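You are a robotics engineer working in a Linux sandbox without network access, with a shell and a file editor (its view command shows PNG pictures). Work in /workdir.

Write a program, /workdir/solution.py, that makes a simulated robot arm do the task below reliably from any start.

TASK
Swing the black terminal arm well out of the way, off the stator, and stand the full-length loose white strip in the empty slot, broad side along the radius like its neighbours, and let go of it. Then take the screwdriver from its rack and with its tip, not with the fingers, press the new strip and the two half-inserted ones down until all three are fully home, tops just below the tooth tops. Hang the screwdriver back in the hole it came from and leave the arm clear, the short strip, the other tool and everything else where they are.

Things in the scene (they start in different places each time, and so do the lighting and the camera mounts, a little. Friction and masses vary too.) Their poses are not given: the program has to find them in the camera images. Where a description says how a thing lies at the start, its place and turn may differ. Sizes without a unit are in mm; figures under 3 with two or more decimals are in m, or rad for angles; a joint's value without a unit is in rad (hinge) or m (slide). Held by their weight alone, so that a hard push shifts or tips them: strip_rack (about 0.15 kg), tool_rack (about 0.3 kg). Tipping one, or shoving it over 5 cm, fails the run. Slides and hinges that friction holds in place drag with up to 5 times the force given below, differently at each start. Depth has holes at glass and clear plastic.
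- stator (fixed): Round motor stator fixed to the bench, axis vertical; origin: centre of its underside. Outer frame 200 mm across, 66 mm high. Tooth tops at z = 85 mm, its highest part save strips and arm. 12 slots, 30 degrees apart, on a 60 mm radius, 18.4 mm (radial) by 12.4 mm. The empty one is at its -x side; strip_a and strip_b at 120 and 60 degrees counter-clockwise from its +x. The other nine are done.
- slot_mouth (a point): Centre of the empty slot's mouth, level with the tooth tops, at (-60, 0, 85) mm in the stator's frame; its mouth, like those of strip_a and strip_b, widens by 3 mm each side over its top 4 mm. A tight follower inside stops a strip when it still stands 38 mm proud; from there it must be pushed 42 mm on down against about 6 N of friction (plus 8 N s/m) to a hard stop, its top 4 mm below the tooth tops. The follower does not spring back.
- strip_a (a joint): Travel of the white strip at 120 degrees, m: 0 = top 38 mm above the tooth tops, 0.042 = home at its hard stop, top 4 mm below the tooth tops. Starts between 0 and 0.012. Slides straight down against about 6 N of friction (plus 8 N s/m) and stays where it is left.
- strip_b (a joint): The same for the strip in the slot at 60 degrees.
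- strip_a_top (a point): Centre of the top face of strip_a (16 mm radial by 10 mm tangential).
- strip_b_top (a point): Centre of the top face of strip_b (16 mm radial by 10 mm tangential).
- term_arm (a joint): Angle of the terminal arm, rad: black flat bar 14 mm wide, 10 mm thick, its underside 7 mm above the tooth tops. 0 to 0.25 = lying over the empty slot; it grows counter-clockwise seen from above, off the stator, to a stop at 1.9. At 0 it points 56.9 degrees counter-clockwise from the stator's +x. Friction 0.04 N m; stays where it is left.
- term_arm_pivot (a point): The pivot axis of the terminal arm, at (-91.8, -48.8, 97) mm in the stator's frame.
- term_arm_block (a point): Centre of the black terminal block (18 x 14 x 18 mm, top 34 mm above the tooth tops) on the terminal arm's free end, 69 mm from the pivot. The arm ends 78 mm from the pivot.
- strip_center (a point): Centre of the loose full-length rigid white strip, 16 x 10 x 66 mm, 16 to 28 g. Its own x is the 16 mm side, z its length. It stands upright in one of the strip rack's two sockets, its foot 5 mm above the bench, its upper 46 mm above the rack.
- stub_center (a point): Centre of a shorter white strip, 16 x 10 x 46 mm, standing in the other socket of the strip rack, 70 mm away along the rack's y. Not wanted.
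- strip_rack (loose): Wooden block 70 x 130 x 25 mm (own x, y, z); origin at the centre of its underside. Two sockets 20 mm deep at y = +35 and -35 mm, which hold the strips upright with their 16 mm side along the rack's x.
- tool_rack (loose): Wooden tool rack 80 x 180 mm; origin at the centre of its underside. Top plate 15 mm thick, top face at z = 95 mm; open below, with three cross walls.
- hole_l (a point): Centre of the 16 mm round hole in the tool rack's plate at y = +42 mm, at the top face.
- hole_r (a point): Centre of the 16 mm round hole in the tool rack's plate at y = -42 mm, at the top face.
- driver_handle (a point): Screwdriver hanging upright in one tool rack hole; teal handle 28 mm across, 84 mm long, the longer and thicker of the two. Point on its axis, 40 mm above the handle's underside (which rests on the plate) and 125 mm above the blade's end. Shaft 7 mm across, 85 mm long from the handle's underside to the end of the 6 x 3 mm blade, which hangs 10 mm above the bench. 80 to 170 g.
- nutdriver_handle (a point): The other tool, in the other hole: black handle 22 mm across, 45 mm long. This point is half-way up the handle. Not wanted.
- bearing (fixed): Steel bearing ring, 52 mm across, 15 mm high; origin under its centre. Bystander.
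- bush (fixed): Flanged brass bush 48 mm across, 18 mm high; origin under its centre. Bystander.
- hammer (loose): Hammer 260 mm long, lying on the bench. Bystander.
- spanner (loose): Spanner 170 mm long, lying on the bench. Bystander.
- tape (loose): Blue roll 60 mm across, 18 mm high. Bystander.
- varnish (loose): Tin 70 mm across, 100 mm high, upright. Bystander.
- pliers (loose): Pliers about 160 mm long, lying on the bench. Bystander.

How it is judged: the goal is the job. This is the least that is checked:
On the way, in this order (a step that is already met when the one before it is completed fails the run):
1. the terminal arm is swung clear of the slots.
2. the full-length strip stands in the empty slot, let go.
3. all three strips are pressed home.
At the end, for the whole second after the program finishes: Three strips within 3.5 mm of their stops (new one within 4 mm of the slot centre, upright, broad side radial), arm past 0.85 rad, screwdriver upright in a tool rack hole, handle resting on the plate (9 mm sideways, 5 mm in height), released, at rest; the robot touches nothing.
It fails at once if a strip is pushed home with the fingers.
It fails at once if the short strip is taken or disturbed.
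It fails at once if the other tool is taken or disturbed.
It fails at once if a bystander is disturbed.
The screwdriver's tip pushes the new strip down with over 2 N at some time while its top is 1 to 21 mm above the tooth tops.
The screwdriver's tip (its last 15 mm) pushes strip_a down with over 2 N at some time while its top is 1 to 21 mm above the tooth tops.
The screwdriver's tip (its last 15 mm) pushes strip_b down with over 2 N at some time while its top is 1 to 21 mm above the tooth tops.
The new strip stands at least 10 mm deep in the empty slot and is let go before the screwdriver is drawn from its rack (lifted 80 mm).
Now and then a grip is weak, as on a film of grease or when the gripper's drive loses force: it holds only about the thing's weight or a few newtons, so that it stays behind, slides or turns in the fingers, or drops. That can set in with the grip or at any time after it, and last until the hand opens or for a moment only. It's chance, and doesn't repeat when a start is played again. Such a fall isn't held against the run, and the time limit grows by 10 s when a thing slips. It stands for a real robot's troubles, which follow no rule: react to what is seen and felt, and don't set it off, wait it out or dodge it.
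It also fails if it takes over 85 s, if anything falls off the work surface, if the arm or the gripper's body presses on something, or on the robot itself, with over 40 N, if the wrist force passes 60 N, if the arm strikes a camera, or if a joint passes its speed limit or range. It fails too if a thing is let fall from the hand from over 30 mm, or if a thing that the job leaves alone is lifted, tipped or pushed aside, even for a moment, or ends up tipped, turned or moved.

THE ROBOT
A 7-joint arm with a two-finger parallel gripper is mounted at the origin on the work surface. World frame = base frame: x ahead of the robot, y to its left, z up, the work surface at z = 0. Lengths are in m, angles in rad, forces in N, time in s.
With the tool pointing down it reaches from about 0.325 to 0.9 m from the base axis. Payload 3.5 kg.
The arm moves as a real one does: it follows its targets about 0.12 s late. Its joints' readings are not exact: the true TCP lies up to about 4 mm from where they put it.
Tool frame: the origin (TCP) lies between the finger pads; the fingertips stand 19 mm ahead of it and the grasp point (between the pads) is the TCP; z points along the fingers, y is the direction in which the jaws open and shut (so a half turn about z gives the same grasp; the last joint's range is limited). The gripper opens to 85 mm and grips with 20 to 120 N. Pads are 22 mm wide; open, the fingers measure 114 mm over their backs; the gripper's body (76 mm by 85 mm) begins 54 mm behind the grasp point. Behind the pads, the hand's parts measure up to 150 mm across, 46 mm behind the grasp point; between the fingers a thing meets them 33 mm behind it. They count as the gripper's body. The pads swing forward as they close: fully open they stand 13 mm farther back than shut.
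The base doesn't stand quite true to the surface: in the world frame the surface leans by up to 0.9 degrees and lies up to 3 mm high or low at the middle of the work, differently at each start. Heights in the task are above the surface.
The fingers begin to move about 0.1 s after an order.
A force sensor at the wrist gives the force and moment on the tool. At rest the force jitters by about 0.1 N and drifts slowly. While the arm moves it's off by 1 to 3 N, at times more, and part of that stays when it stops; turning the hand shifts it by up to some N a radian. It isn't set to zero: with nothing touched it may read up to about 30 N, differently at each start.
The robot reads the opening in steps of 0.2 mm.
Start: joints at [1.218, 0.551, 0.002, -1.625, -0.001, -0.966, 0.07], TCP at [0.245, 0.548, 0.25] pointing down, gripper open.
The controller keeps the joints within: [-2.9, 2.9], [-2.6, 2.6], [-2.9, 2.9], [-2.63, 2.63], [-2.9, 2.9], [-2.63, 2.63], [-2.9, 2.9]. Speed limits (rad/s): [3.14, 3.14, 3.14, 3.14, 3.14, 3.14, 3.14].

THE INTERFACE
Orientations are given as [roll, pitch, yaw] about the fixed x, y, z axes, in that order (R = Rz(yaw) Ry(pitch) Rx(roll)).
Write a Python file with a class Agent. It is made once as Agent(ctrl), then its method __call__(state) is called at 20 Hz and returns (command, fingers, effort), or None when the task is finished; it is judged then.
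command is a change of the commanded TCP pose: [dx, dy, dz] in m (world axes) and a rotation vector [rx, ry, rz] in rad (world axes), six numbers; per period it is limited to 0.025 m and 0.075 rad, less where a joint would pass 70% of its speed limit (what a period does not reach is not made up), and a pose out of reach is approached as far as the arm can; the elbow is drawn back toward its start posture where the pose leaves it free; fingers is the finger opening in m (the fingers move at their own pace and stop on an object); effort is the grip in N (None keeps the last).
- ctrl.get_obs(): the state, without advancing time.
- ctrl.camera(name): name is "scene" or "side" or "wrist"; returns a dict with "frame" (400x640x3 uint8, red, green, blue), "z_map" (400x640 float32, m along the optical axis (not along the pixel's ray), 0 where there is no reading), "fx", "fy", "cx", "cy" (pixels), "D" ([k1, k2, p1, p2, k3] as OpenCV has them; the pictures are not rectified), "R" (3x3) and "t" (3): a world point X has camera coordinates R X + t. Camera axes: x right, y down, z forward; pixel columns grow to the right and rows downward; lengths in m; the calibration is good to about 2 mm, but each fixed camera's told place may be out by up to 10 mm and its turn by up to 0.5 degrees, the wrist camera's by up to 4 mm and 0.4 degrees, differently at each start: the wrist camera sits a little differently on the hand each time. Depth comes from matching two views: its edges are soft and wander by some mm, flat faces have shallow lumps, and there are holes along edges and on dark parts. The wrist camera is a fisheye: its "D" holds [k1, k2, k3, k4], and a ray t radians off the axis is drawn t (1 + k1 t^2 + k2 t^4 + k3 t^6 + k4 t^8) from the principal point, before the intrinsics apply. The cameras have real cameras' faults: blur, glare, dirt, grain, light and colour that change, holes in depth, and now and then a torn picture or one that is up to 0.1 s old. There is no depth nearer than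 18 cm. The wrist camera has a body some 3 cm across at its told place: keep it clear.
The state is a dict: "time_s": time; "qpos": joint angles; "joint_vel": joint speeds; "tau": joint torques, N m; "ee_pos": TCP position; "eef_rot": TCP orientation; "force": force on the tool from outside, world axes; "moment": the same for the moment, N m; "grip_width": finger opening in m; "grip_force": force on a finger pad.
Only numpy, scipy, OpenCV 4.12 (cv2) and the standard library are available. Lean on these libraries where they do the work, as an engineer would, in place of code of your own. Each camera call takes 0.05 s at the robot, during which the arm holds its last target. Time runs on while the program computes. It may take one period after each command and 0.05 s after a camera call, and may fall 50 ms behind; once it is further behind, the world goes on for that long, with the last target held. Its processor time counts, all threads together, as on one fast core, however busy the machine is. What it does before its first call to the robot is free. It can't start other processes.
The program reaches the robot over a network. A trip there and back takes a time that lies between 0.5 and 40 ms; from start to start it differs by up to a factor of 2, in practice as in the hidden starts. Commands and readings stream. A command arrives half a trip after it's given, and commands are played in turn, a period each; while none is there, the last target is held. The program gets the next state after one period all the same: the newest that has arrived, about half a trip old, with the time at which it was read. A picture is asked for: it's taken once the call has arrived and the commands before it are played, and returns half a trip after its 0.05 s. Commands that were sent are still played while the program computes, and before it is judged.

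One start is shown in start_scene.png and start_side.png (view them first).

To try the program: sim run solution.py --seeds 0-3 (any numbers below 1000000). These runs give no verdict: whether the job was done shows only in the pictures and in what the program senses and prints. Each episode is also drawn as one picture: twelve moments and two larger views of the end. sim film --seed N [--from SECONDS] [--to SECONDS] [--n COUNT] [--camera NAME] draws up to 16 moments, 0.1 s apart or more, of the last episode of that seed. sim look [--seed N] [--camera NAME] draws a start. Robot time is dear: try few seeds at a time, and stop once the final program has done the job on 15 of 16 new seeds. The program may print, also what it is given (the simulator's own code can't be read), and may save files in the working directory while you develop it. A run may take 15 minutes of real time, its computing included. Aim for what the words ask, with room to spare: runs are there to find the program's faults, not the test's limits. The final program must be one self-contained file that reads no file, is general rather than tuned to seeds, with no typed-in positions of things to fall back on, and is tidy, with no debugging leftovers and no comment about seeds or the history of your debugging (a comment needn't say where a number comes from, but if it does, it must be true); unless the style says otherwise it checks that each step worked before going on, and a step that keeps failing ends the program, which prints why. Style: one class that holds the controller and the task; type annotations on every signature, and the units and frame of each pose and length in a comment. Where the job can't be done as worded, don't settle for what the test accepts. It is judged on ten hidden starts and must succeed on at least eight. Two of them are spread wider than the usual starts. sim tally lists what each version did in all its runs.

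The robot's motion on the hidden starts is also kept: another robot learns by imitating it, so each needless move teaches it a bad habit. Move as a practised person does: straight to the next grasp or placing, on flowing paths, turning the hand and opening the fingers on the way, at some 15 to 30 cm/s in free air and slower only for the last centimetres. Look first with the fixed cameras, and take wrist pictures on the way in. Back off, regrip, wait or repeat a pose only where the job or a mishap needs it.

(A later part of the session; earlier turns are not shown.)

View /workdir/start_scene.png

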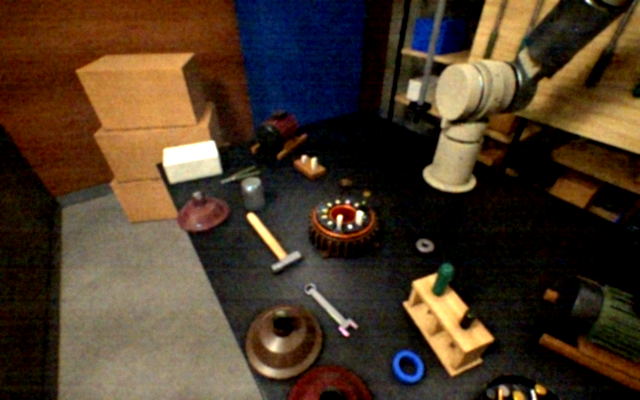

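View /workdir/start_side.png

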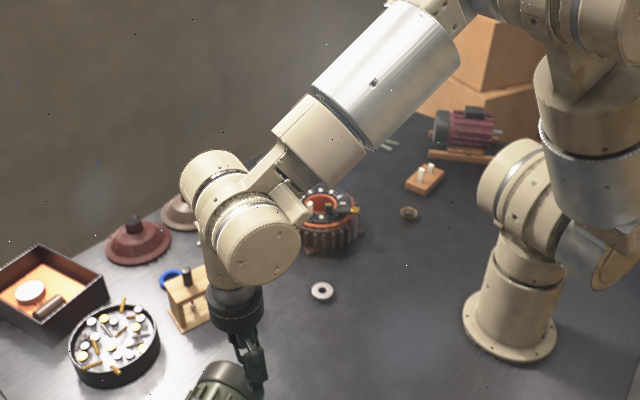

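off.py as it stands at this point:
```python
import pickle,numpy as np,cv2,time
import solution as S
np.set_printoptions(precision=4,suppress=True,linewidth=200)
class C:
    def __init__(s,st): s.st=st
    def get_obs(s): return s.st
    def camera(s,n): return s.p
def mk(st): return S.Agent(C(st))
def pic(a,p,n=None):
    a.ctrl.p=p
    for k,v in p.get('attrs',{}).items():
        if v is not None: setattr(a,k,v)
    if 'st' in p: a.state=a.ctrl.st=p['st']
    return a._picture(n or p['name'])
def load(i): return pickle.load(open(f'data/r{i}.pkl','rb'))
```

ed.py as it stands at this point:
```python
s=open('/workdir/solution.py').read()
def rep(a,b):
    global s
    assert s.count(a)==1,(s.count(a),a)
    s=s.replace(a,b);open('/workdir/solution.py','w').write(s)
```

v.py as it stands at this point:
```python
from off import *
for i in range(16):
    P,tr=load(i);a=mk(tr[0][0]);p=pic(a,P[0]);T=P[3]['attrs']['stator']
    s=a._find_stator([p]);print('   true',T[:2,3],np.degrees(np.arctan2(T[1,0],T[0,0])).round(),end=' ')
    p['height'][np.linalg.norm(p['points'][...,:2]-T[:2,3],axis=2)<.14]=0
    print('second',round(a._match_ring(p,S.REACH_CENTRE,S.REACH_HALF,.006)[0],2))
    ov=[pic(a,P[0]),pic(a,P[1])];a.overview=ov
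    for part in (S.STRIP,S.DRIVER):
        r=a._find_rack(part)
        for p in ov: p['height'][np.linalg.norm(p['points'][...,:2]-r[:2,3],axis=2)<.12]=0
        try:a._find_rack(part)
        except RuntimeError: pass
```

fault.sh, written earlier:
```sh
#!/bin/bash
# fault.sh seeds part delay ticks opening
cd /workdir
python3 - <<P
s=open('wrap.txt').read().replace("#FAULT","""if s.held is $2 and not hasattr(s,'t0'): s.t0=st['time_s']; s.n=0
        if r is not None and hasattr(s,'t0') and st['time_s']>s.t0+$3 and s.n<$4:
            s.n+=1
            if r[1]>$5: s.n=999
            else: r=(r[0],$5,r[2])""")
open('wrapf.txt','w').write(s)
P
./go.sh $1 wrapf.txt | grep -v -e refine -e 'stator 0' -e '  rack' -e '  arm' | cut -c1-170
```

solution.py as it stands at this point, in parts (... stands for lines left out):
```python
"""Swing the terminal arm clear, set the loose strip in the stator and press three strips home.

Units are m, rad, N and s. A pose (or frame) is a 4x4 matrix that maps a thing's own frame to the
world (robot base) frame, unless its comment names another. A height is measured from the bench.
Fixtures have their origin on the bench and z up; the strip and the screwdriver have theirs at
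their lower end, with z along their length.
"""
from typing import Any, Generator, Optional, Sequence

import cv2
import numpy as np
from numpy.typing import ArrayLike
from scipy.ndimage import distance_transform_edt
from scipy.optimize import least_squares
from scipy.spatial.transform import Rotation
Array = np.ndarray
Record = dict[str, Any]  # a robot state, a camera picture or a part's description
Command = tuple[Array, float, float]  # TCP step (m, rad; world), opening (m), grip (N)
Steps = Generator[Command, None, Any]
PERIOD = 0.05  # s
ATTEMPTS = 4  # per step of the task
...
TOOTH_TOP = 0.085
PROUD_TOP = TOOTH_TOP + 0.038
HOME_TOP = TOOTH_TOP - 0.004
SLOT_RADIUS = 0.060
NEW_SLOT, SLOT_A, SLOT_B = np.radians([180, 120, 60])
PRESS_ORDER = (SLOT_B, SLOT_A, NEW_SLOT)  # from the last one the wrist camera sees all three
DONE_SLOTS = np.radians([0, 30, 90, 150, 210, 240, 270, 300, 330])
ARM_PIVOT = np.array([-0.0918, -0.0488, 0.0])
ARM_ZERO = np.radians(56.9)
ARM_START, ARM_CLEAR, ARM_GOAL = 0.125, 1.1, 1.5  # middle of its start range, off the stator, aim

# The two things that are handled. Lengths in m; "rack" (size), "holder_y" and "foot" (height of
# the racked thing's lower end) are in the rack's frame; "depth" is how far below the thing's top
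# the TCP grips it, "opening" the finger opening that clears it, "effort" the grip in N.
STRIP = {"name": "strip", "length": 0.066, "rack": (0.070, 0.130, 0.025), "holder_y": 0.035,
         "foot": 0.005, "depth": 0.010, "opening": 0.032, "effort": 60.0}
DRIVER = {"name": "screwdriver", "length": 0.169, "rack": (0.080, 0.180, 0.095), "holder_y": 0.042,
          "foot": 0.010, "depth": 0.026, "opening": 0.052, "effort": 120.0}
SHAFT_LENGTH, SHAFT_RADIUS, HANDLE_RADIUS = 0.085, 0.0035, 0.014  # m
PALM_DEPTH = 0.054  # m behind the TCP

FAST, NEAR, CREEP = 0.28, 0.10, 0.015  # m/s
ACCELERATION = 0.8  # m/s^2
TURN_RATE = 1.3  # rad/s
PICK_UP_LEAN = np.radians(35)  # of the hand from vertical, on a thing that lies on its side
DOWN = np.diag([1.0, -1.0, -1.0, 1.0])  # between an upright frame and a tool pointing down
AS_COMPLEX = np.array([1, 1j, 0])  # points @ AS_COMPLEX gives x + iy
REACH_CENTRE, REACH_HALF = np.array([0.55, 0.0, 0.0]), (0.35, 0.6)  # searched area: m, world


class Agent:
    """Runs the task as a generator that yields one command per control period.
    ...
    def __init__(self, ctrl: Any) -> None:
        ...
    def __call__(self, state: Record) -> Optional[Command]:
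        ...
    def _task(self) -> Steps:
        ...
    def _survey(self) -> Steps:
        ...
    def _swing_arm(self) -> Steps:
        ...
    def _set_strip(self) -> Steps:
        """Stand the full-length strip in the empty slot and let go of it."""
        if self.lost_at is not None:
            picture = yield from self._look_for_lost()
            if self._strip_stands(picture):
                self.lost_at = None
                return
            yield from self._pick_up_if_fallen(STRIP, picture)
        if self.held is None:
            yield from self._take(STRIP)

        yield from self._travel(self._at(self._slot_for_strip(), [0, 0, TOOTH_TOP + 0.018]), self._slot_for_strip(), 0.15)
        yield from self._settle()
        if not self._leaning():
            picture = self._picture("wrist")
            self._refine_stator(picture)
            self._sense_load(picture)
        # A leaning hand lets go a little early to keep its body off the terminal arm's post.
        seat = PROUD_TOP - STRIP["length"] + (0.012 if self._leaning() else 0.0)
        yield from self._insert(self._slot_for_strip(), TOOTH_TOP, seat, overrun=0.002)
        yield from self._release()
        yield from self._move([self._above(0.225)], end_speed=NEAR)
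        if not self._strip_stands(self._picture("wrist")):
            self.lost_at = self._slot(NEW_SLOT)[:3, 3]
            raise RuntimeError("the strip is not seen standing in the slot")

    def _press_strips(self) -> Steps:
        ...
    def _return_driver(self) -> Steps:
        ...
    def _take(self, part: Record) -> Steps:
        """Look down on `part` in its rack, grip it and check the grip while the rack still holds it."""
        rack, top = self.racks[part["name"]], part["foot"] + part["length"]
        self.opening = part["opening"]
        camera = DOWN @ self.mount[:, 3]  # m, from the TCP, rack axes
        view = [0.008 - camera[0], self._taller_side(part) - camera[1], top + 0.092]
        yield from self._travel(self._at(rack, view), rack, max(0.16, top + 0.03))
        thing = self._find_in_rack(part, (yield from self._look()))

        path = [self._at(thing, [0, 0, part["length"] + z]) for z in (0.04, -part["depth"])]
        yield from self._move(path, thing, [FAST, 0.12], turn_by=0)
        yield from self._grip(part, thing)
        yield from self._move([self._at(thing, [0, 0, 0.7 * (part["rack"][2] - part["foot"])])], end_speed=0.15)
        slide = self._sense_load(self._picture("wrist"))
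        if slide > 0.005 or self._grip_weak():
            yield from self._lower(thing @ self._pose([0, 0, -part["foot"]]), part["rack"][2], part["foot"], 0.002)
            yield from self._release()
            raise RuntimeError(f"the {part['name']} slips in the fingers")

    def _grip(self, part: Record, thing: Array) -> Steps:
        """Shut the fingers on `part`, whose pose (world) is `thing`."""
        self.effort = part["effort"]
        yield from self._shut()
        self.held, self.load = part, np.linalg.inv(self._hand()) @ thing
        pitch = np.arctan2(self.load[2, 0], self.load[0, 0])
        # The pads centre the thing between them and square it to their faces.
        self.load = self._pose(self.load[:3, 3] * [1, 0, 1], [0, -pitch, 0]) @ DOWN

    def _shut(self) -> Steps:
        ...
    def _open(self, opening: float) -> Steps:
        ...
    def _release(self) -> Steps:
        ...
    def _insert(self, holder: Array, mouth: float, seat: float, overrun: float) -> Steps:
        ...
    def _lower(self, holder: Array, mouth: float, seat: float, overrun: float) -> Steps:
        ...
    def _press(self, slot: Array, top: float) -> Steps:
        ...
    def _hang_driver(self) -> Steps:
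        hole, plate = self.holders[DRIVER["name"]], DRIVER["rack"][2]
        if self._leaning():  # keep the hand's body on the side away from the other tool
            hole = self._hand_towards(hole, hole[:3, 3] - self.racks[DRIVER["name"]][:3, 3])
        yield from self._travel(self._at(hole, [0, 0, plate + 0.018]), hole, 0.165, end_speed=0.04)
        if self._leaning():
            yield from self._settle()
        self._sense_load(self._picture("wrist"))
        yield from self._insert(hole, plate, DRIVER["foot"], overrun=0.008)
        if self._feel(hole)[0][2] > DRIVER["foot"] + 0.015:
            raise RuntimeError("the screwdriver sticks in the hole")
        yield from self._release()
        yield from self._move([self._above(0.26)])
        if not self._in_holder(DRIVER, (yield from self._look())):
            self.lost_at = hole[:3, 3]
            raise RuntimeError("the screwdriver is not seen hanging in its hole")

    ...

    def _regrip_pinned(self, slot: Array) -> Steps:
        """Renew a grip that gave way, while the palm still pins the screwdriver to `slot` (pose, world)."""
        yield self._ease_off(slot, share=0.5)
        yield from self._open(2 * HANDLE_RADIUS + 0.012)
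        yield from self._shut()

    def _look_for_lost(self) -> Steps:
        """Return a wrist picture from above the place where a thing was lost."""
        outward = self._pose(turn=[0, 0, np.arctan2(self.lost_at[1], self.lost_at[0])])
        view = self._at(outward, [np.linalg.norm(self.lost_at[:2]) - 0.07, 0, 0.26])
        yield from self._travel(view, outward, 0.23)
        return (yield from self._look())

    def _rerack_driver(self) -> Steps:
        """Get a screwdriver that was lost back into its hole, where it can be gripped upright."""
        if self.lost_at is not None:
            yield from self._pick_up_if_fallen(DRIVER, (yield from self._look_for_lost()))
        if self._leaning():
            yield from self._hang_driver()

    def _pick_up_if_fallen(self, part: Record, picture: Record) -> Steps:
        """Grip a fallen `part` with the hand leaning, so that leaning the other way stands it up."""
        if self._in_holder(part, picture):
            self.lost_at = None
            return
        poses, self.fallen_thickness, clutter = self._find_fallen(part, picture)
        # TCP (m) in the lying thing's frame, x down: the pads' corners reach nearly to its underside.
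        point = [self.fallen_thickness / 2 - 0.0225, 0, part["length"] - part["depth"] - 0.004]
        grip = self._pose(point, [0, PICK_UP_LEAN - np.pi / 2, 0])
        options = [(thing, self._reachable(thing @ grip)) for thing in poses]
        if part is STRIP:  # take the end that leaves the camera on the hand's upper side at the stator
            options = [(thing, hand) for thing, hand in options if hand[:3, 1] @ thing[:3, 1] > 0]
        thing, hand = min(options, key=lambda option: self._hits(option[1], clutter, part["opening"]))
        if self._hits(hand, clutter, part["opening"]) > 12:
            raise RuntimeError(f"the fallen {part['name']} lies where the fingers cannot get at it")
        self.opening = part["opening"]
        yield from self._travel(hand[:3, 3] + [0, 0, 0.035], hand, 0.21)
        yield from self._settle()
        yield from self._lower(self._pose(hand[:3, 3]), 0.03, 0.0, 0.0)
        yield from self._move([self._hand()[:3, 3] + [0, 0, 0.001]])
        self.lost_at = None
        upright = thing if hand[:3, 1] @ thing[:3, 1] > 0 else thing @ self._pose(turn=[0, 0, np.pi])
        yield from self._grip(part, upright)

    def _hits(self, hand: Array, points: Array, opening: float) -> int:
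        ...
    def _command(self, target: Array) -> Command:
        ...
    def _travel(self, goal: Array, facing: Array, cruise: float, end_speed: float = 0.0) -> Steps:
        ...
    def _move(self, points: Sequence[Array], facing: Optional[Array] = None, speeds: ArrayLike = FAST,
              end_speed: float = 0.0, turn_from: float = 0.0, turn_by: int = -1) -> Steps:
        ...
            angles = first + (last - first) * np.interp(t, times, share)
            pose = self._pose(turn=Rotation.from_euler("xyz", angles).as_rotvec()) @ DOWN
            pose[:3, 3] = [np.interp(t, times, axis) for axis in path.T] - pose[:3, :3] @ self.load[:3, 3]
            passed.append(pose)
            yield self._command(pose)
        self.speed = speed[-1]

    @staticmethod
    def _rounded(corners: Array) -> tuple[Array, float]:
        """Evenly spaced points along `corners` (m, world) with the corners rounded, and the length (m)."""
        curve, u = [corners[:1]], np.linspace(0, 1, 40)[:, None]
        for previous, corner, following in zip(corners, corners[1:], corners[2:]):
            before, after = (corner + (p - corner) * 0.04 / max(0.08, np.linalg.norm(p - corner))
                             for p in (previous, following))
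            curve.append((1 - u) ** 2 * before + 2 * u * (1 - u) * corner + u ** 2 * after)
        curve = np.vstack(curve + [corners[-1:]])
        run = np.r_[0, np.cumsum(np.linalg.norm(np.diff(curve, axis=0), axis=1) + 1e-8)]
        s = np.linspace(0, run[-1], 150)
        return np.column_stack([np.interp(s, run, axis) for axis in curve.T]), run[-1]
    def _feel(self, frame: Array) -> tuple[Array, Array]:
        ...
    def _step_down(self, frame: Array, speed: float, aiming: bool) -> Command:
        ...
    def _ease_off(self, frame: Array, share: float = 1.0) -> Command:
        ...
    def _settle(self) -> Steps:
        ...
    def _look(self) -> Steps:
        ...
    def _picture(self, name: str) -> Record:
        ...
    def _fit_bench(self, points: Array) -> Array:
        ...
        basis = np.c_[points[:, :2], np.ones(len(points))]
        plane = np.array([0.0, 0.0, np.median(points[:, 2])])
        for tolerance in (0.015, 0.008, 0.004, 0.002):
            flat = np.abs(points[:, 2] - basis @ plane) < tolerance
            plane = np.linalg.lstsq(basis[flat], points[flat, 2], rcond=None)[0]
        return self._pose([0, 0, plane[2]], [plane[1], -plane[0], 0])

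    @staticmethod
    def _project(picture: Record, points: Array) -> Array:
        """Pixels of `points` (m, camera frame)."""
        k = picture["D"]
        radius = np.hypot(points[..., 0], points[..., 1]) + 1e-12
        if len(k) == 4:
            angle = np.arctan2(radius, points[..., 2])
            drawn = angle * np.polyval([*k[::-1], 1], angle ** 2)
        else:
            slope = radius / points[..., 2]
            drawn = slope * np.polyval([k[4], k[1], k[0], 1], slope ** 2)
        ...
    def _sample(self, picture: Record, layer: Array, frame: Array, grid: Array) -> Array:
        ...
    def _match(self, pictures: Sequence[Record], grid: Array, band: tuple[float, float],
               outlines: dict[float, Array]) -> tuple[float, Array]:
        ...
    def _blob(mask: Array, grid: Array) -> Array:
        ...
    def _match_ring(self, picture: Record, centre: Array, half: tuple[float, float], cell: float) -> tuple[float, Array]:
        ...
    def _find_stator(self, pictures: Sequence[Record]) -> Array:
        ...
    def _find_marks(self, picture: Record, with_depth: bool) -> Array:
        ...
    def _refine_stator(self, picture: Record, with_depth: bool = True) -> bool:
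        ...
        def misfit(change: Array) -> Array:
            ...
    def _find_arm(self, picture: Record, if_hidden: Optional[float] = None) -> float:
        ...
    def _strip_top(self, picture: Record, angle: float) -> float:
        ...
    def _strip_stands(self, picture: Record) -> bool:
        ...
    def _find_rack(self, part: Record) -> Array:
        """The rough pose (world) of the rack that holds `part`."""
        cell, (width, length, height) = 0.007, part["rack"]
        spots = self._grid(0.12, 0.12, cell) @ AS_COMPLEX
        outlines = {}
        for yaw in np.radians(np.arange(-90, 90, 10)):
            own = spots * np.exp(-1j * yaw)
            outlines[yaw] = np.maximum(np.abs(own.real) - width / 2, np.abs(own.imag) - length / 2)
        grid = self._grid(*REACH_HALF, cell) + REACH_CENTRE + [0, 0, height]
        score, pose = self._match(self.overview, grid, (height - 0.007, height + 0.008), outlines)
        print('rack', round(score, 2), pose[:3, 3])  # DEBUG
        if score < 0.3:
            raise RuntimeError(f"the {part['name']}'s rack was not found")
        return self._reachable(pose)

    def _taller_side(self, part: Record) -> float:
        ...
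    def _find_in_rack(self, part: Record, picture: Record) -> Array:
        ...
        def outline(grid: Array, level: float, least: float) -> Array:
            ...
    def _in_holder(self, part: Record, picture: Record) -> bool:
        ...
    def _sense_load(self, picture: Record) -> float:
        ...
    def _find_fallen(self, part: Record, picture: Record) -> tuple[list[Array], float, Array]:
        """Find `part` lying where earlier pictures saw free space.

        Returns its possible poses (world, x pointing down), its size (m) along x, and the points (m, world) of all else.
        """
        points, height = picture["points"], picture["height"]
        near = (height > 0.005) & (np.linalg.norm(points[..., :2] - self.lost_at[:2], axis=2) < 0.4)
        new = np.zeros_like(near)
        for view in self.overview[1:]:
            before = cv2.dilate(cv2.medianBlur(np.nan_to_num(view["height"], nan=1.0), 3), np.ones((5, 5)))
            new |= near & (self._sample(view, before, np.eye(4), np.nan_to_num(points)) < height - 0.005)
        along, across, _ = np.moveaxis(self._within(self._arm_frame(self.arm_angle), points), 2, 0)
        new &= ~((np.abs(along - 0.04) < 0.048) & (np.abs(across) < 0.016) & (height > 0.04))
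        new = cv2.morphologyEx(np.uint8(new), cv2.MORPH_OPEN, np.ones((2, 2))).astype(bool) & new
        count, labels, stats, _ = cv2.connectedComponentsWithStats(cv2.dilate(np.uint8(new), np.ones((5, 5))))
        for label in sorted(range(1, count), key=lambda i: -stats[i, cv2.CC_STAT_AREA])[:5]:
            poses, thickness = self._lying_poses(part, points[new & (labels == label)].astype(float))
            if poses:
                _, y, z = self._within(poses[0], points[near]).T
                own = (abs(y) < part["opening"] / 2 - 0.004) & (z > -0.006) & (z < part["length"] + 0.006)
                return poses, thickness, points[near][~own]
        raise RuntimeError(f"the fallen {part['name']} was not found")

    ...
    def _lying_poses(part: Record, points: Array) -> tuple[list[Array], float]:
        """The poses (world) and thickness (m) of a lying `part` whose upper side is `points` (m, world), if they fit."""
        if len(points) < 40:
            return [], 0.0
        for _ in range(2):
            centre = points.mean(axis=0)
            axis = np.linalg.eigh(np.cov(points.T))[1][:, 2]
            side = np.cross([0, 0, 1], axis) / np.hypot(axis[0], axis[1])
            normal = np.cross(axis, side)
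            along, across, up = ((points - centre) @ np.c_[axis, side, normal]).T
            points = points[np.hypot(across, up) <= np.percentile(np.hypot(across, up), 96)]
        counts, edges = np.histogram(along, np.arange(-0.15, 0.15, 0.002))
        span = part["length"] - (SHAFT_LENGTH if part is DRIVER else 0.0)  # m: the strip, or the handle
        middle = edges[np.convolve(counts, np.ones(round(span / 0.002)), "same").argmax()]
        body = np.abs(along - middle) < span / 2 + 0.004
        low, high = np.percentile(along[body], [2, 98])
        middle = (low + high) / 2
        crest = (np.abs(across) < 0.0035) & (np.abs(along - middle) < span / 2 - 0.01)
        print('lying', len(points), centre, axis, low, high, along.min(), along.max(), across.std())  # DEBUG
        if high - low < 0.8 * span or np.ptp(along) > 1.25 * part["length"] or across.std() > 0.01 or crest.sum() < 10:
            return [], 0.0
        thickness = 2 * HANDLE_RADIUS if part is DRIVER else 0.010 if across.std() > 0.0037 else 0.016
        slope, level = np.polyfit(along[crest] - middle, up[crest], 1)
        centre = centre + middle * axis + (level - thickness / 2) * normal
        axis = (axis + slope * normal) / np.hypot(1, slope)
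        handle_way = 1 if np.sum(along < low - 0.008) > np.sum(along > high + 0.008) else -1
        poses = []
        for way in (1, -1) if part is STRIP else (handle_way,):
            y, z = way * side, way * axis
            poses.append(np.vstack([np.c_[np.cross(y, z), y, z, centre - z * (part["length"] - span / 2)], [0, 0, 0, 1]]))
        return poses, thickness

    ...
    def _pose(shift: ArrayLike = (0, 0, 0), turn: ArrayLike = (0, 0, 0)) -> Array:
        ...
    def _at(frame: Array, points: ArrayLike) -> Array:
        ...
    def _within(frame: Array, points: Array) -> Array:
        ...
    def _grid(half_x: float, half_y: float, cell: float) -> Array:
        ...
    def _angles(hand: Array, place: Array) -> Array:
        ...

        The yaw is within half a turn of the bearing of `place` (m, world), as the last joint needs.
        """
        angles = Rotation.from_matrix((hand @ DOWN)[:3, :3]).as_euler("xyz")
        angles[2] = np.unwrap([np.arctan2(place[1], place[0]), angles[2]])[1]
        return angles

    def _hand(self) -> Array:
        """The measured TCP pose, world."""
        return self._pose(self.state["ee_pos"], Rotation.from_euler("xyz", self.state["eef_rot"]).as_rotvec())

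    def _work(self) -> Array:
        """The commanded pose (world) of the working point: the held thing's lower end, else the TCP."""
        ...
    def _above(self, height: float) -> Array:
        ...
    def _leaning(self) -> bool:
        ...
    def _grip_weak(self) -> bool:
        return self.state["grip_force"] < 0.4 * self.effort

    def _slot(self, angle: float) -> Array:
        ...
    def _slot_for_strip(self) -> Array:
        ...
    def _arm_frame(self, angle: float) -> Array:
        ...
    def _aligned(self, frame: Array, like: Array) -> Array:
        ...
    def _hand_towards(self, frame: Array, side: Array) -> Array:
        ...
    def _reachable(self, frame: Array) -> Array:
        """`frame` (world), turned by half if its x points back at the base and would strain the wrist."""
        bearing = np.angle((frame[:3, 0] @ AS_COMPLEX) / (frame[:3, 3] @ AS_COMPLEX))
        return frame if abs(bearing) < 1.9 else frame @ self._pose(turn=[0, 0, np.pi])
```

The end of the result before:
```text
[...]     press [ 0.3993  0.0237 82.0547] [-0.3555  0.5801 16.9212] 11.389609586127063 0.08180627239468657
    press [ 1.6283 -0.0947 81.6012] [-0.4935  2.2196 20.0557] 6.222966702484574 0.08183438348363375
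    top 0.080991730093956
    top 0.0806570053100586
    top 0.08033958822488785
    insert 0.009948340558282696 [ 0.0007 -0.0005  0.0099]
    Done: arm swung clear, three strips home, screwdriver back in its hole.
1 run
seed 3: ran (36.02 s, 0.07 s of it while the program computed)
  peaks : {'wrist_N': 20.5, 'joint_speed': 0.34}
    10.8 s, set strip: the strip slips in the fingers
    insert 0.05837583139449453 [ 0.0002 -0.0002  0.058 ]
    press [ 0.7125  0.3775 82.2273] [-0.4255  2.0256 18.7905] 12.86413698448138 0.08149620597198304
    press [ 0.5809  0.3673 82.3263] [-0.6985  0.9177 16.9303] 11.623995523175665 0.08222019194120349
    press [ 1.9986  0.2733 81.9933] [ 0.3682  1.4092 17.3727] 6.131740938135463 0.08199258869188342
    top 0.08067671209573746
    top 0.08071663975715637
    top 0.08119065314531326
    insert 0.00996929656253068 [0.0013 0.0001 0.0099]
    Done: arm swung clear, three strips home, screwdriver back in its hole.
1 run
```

```bash
cd /workdir; python3 - <<'E'
from off import *
o=[]
for i,j in ((8,8),(8,-2),(9,-2),(0,-2),(2,-2),(10,16)):
    P,tr=load(i);o.append(cv2.resize(P[j]['frame'][60:320,160:500,::-1],None,fx=2,fy=2))
    if i==10: print([(k,round(p['st']['time_s'],1)) for k,p in enumerate(P)])
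cv2.imwrite('pics/s.png',np.vstack([np.hstack(o[:3]),np.hstack(o[3:])]))
P,tr=load(10);a=mk(tr[0][0])
for j in (14,15,16):
    p=pic(a,P[j]);l=np.abs(p['height']-.179)<.005;print(j,l.sum(),np.median(a._within(a.holders['screwdriver'],p['points'][l]),0),p['bench'][2])
E
```

View /workdir/pics/s.png

```text
[(0, 0.0), (1, 0.0), (2, 3.2), (3, 4.4), (4, 6.2), (5, 6.7), (6, 8.4), (7, 10.1), (8, 12.2), (9, 14.7), (10, 16.2), (11, 18.3), (12, 21.1), (13, 28.1), (14, 36.2), (15, 39.5), (16, 42.9), (17, 44.0), (18, 46.0), (19, 48.1), (20, 50.4), (21, 52.6), (22, 54.6), (23, 56.2), (24, 59.5), (25, 59.6)]
14 564 [-0.8868 -0.7048  0.1714] [-0.0047  0.0096  0.9999  0.0055]
15 642 [-0.6992 -0.9235  0.1724] [-0.0048  0.0077  1.      0.0055]
16 1348 [-0.0022  0.0054  0.1788] [-0.0048  0.0036  1.      0.0055]
```

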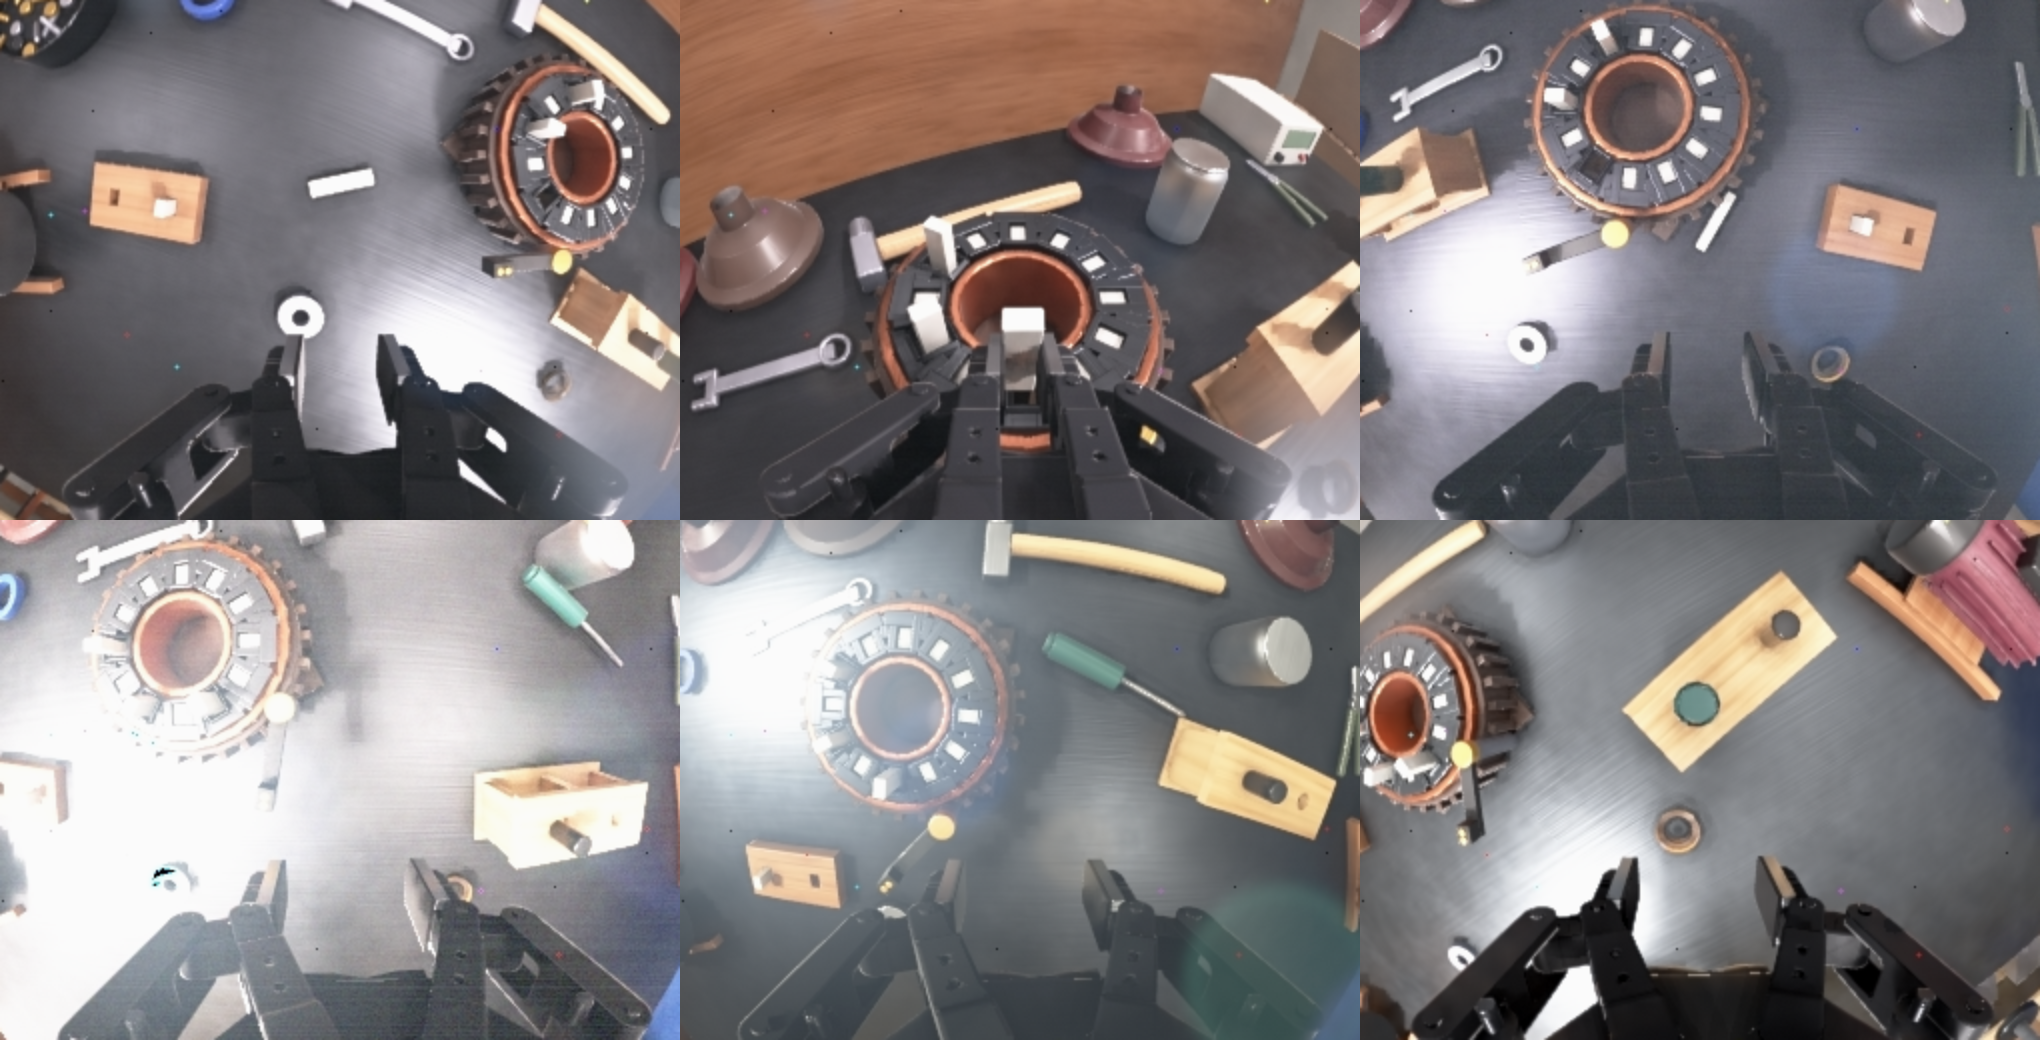

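```bash
cd /workdir; python3 - <<'E'
import ed
from ed import rep
rep('"effort": 60.0','"effort": 45.0');rep('"depth": 0.026, "opening": 0.052, "effort": 120.0','"depth": 0.025, "opening": 0.052, "effort": 45.0')
rep("0.4 * self.effort","0.5 * self.effort")
rep("across.std() > 0.0037","across.std() > 0.0031")
rep("PICK_UP_LEAN = np.radians(35)  # of the hand from vertical, on a thing that lies on its side\n","")
rep('''the grip in N.
''','''the grip in N.
# "lying_grips" are the ways to take it if it has fallen: the hand's lean (rad) and the depth.
''')
rep('''"opening": 0.032, "effort": 45.0}''','''"opening": 0.032, "effort": 45.0,
         "lying_grips": [(0.6, 0.014)]}''')
rep('''"opening": 0.052, "effort": 45.0}''','''"opening": 0.052, "effort": 45.0,
          "lying_grips": [(0.6, 0.03), (0.35, 0.03), (0.35, 0.05)]}''')
a=ed.s.index("    def _look_for_lost(");b=ed.s.index("        self.opening = part[\"opening\"]\n        yield from self._travel(hand")
rep(ed.s[a:b],'''    def _look_down_on(self, place: Array) -> Steps:
        """Return a wrist picture from above `place` (m, world)."""
        outward = self._pose(turn=[0, 0, np.arctan2(place[1], place[0])])
        yield from self._travel(self._at(outward, [np.linalg.norm(place[:2]) - 0.07, 0, 0.27]), outward, 0.23)
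        return (yield from self._look())

    def _rerack_driver(self) -> Steps:
        """Get a screwdriver that was lost back into its hole, where it can be gripped upright."""
        if self.lost_at is not None:
            yield from self._pick_up_if_fallen(DRIVER, (yield from self._look_down_on(self.lost_at)))
        if self._leaning():
            yield from self._hang_driver()

    def _pick_up_if_fallen(self, part: Record, picture: Record) -> Steps:
        """Grip a fallen `part` with the hand leaning, so that leaning the other way stands it up."""
        if self._in_holder(part, picture):
            self.lost_at = None
            return
        earlier = self._find_fallen(part, picture)[0][0]
        for _ in range(12):  # until it has stopped rolling
            poses, self.fallen_thickness, clutter = self._find_fallen(part, (yield from self._look()))
            middle = [0, 0, part["length"] / 2]
            if np.linalg.norm(self._at(poses[0], middle) - self._at(earlier, middle)) < 0.002:
                break
            earlier = poses[0]
        thing, hand = self._lying_grip(part, poses, clutter)
''')
rep('''        upright = thing if hand[:3, 1] @ thing[:3, 1] > 0 else thing @ self._pose(turn=[0, 0, np.pi])
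        yield from self._grip(part, upright)
''','''        yield from self._grip(part, thing)

    def _lying_grip(self, part: Record, poses: Sequence[Array], clutter: Array) -> tuple[Array, Array]:
        """One of the lying `poses` of `part` and an upright TCP pose on it that clears `clutter` (all m, world)."""
        half_turn = self._pose(turn=[0, 0, np.pi])
        for (lean, depth), thing in product(part["lying_grips"], poses):
            # TCP (m) in the lying thing's frame, x down: the pads' corners reach nearly to its underside.
            point = [self.fallen_thickness / 2 - 0.0225, 0, part["length"] - depth]
            hand = thing @ self._pose(point, [0, lean - np.pi / 2, 0])
            if abs(self._bearing(hand)) > 2.2:
                if part is STRIP or lean < 0.5:  # turned over, the hand would carry its camera too low
                    continue
                thing, hand = thing @ half_turn, hand @ half_turn
            if self._hits(hand, clutter, part["opening"]) <= 12:
                return thing, hand
        raise RuntimeError(f"the fallen {part['name']} lies where the fingers cannot get at it")
''')
rep("yield from self._look_for_lost()\n","yield from self._look_down_on(self.lost_at)\n")
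rep('''        bearing = np.angle((frame[:3, 0] @ AS_COMPLEX) / (frame[:3, 3] @ AS_COMPLEX))
        return frame if abs(bearing)''','''        return frame if abs(self._bearing(frame))''')
rep('''    def _hand(self)''','''    @staticmethod
    def _bearing(frame: Array) -> float:
        """The angle (rad) from straight away from the base to the x axis of `frame` (pose, world)."""
        return np.angle((frame[:3, 0] @ AS_COMPLEX) / (frame[:3, 3] @ AS_COMPLEX))

    def _hand(self)''')
rep('''DRIVER["rack"][2]
        if self._leaning():''','''DRIVER["rack"][2]
        leaning = self._leaning()
        if leaning:''')
rep('''        if self._leaning():
            yield from self._settle()''','''        if leaning:
            yield from self._settle()''')
rep('''        if not self._in_holder(DRIVER, (yield from self._look())):''','''        picture = yield from (self._look_down_on(hole[:3, 3]) if leaning else self._look())
        if not self._in_holder(DRIVER, picture):''')
rep("if score < 0.3:","if score < 0.4:")
E
F="grep -v -e inspect -e sense -e tops -e drawn"; ./fault.sh 14 DRIVER 3.0 400 0.02797 | $F; python3 trk.py 14 17 33; ./fault.sh 8 STRIP 1.3 4 0.02 | $F;  ./fault.sh 4 STRIP 1.0 4 0.02 | $F; ./fault.sh 2 DRIVER 1.6 5 0.036 | $F
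```

View /workdir/pics/d.png

```text
seed 14: ran (34.95 s, 0.07 s of it while the program computed)
  peaks : {'wrist_N': 21.12, 'joint_speed': 0.35}
    insert 0.05734998917808598 [0.0004 0.     0.057 ]
    press [ 0.7497 -0.3998 54.8712] [-0.3659 -0.0042 17.4524] 12.403251313973083 0.081038839709212
    press [ 0.9731 -0.2603 80.9824] [ 0.0025  0.3343 16.5206] 10.965843846735938 0.081
    press [ 1.5027 -0.2128 80.5957] [-0.9761  1.6332 18.0347] 5.7140294964219756 0.081
    top 0.08075746893882751
    top 0.08077117055654526
    top 0.0806746557354927
    insert 0.010062492784465984 [0.0011 0.0002 0.01  ]
    Done: arm swung clear, three strips home, screwdriver back in its hole.
1 run
(np.float64(0.0002639579383628925), np.float64(0.13499999999999995))
seed 8: ran (14.69 s, 0.21 s of it while the program computed)
  peaks : {'wrist_N': 4.61, 'joint_speed': 0.31}
    11.8 s, set strip: the strip is not in the fingers
    lying 166 [0.4945 0.1823 0.0143] [-0.4964  0.8681 -0.0017] -0.030406054906041015 0.029787674600994758 -0.03113189219979396 0.031078261046762777 0.0035934726013438483
    lying 170 [0.4944 0.1822 0.0145] [-0.5098  0.8603 -0.001 ] -0.031262267065255346 0.029917157170925367 -0.03239234576830495 0.031104821999149972 0.0035864336516986985
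    Traceback (most recent call last):
      File "/workdir/dev.py", line 975, in __call__
        try: r=super().__call__(st)
               ~~~~~~~~~~~~~~~~^^^^
      File "/workdir/dev.py", line 92, in __call__
        return next(self.script, None)
      File "/workdir/dev.py", line 101, in _task
        yield from step()
      File "/workdir/dev.py", line 157, in _set_strip
        yield from self._pick_up_if_fallen(STRIP, picture)
      File "/workdir/dev.py", line 376, in _pick_up_if_fallen
        thing, hand = self._lying_grip(part, poses, clutter)
                      ~~~~~~~~~~~~~~~~^^^^^^^^^^^^^^^^^^^^^^
      File "/workdir/dev.py", line 388, in _lying_grip
        for (lean, depth), thing in product(part["lying_grips"], poses):
                                    ^^^^^^^
    NameError: name 'product' is not defined
    
1 run
seed 4: ran (13.98 s, 0.26 s of it while the program computed)
  peaks : {'wrist_N': 4.36, 'joint_speed': 0.41}
    10.8 s, set strip: the strip is not in the fingers
    lying 111 [0.5108 0.1849 0.0129] [-0.0698  0.9976 -0.0043] -0.019824472630509536 0.017685120236431866 -0.022029980238676007 0.01839590185114479 0.004080234935912218
    11.8 s, set strip: the fallen strip was not found
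    lying 103 [0.5111 0.1846 0.0125] [-0.0603  0.9979  0.0238] -0.01875730503440969 0.018023615465788564 -0.02198954732329294 0.01876411354770271 0.003840452361440588
    12.2 s, set strip: the fallen strip was not found
    lying 109 [0.5109 0.1853 0.0127] [-0.0823  0.9966  0.0036] -0.01859035056465099 0.017861807454681113 -0.020790587466665605 0.018506226808673067 0.00394449533745433
    12.6 s, set strip: the fallen strip was not found
    Stopped: 'set strip' failed 4 times.
1 run
seed 2: ran (22.08 s, 0.27 s of it while the program computed)
  peaks : {'wrist_N': 5.77, 'joint_speed': 0.45}
    insert 0.05793027253602367 [0.0004 0.0001 0.0574]
    19.1 s, press strips: the screwdriver is not in the fingers
    lying 522 [ 0.6248 -0.0716  0.026 ] [-0.0661  0.9936  0.0914] -0.026165362974661422 0.052716055072564966 -0.121105258802541 0.054686097801982865 0.0064163554210728965
    lying 529 [ 0.6271 -0.0702  0.0255] [-0.0746  0.9937  0.0838] -0.02679320463018363 0.05277773736882572 -0.11419452954373105 0.05454746592963789 0.006376963378750904
    lying 543 [ 0.6274 -0.0716  0.0257] [-0.0718  0.9932  0.0917] -0.02621762080972879 0.05374701606362189 -0.11076736453977905 0.055467645302326944 0.006442433591173877
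    Traceback (most recent call last):
      File "/workdir/dev.py", line 975, in __call__
        try: r=super().__call__(st)
               ~~~~~~~~~~~~~~~~^^^^
      File "/workdir/dev.py", line 92, in __call__
        return next(self.script, None)
      File "/workdir/dev.py", line 101, in _task
        yield from step()
      File "/workdir/dev.py", line 178, in _press_strips
        yield from self._rerack_driver()
      File "/workdir/dev.py", line 360, in _rerack_driver
        yield from self._pick_up_if_fallen(DRIVER, (yield from self._look_down_on(self.lost_at)))
      File "/workdir/dev.py", line 376, in _pick_up_if_fallen
        thing, hand = self._lying_grip(part, poses, clutter)
                      ~~~~~~~~~~~~~~~~^^^^^^^^^^^^^^^^^^^^^^
      File "/workdir/dev.py", line 388, in _lying_grip
        for (lean, depth), thing in product(part["lying_grips"], poses):
                                    ^^^^^^^
    NameError: name 'product' is not defined
    
1 run
```

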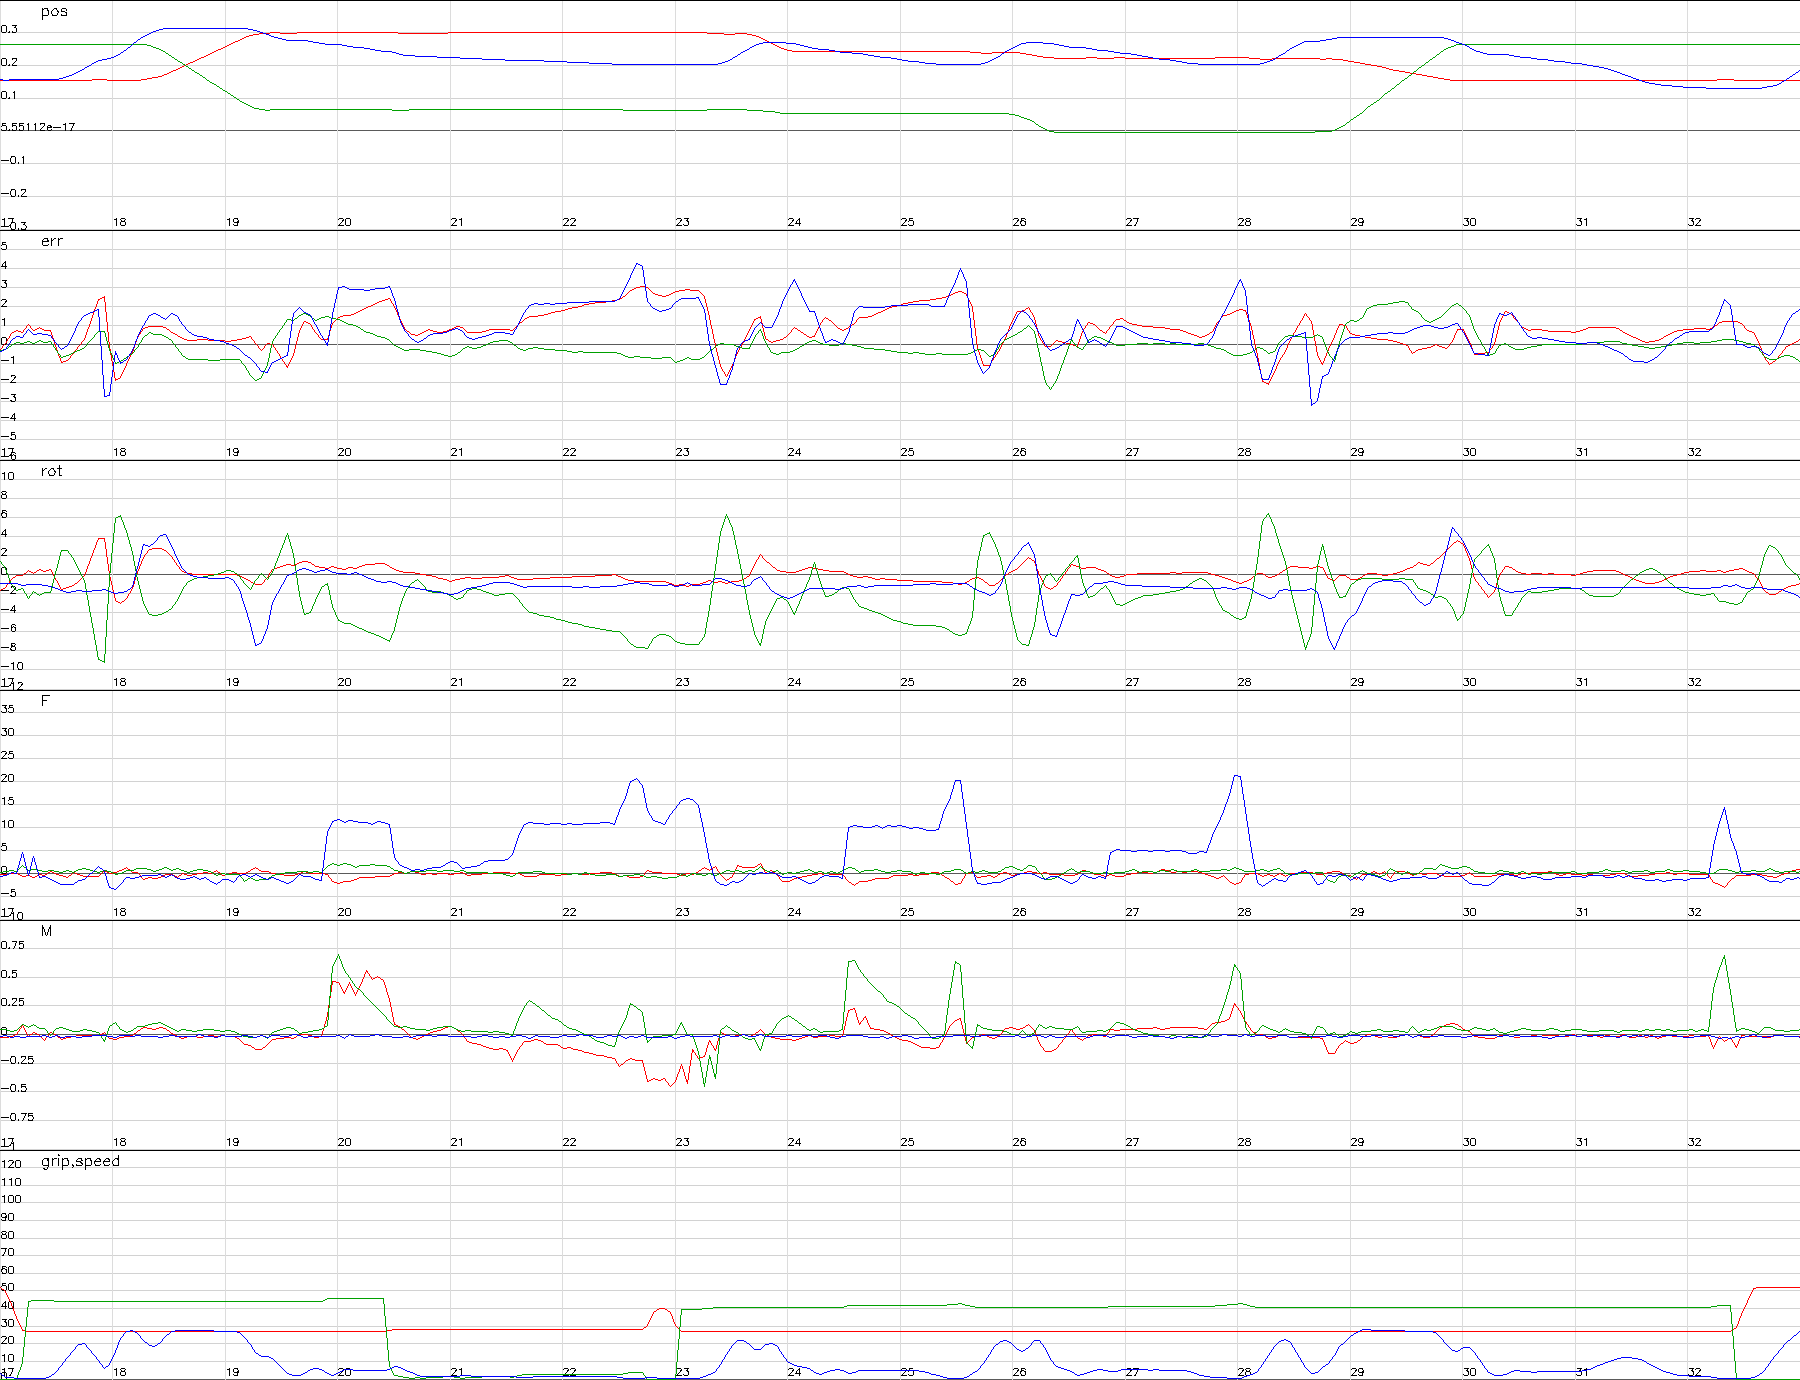

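```bash
cd /workdir; python3 - <<'E'
import ed
from ed import rep
rep("from typing","from itertools import product\nfrom typing")
a=ed.s.index("        new = np.zeros_like(near)");b=ed.s.index("            if poses:")
rep(ed.s[a:b],'''        before = np.ones_like(height)  # m: the lowest that was seen through each point; 1 if never seen
        for view in self.overview[1:]:
            relief = cv2.dilate(cv2.medianBlur(np.nan_to_num(view["height"], nan=1.0), 3), np.ones((5, 5)))
            before = np.fmin(before, self._sample(view, relief, np.eye(4), np.nan_to_num(points)))
        along, across, _ = np.moveaxis(self._within(self._arm_frame(self.arm_angle), points), 2, 0)
        arm = (np.abs(along - 0.04) < 0.048) & (np.abs(across) < 0.016) & (height > 0.04)
        new = before < height - 0.005
        maybe = near & ~arm & (new | ((before > height + 0.02) & (height < 0.03)))
        maybe &= cv2.morphologyEx(np.uint8(maybe), cv2.MORPH_OPEN, np.ones((2, 2))) > 0
        _, labels = cv2.connectedComponents(cv2.dilate(np.uint8(maybe), np.ones((3, 3))))
        for label in np.argsort(-np.bincount(labels[maybe & new]))[:5]:
            poses, thickness = self._lying_poses(part, points[maybe & (labels == label)].astype(float))
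''')
E
cat > v.py <<'E'
from off import *
for i,part,ov in ((4,S.STRIP,(0,2,6)),(8,S.STRIP,(0,2,6)),(9,S.STRIP,(0,2,6)),(2,S.DRIVER,(0,2,6,10)),(0,S.DRIVER,(0,2,6,10)),(910,S.DRIVER,(0,1,5,9)),(911,S.DRIVER,(0,1,5,9))):
    P,tr=load(i);a=mk(tr[0][0]);a.overview=[pic(a,P[j]) for j in ov];a.arm_angle=1.37;p=pic(a,P[-2]);print(i)
    try:
        ps,a.fallen_thickness,cl=a._find_fallen(part,p);t,h=a._lying_grip(part,ps,cl);print(a.fallen_thickness,h[:3,2:].T)
    except RuntimeError as e: print(e)
E
python3 v.py
```

```text
4
lying 109 [0.5109 0.1853 0.0127] [-0.0823  0.9966  0.0036] -0.01859035056465099 0.017861807454681113 -0.020790587466665605 0.018506226808673067 0.00394449533745433
the fallen strip was not found
8
lying 170 [0.4944 0.1822 0.0145] [-0.5098  0.8603 -0.001 ] -0.031262267065255346 0.029917157170925367 -0.03239234576830495 0.031104821999149972 0.0035864336516986985
0.01 [[-0.2883  0.4866  0.8247]
 [ 0.485   0.198   0.0274]]
9
lying 102 [ 0.4939 -0.0493  0.0193] [-0.8245  0.5644  0.0413] -0.03419365971393906 0.02793984084120898 -0.03549181285691408 0.029373485919284292 0.0024197210578626362
the fallen strip lies where the fingers cannot get at it
2
lying 543 [ 0.6274 -0.0716  0.0257] [-0.0718  0.9932  0.0917] -0.02621762080972879 0.05374701606362189 -0.11076736453977905 0.055467645302326944 0.006442433591173877
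the fallen screwdriver lies where the fingers cannot get at it
0
lying 447 [ 0.6651 -0.2569  0.0262] [-0.4615 -0.8822 -0.093 ] -0.05527477628085574 0.02417004605499511 -0.05756460858698269 0.11393598593965112 0.005851312068997809
the fallen screwdriver lies where the fingers cannot get at it
910
lying 571 [0.6815 0.1139 0.049 ] [-0.4705 -0.8107  0.3486] -0.060155728476749035 0.02067223807542479 -0.06998357555056753 0.09547624014450506 0.007045370113731934
0.028 [[0.4325 0.7453 0.5075]
 [0.6966 0.1399 0.0371]]
911
lying 470 [0.8407 0.103  0.0232] [-0.9675  0.2341 -0.0959] -0.05725070312868268 0.022739578023064824 -0.06245964201820618 0.10792046006442568 0.005221204024201923
the fallen screwdriver lies where the fingers cannot get at it
```

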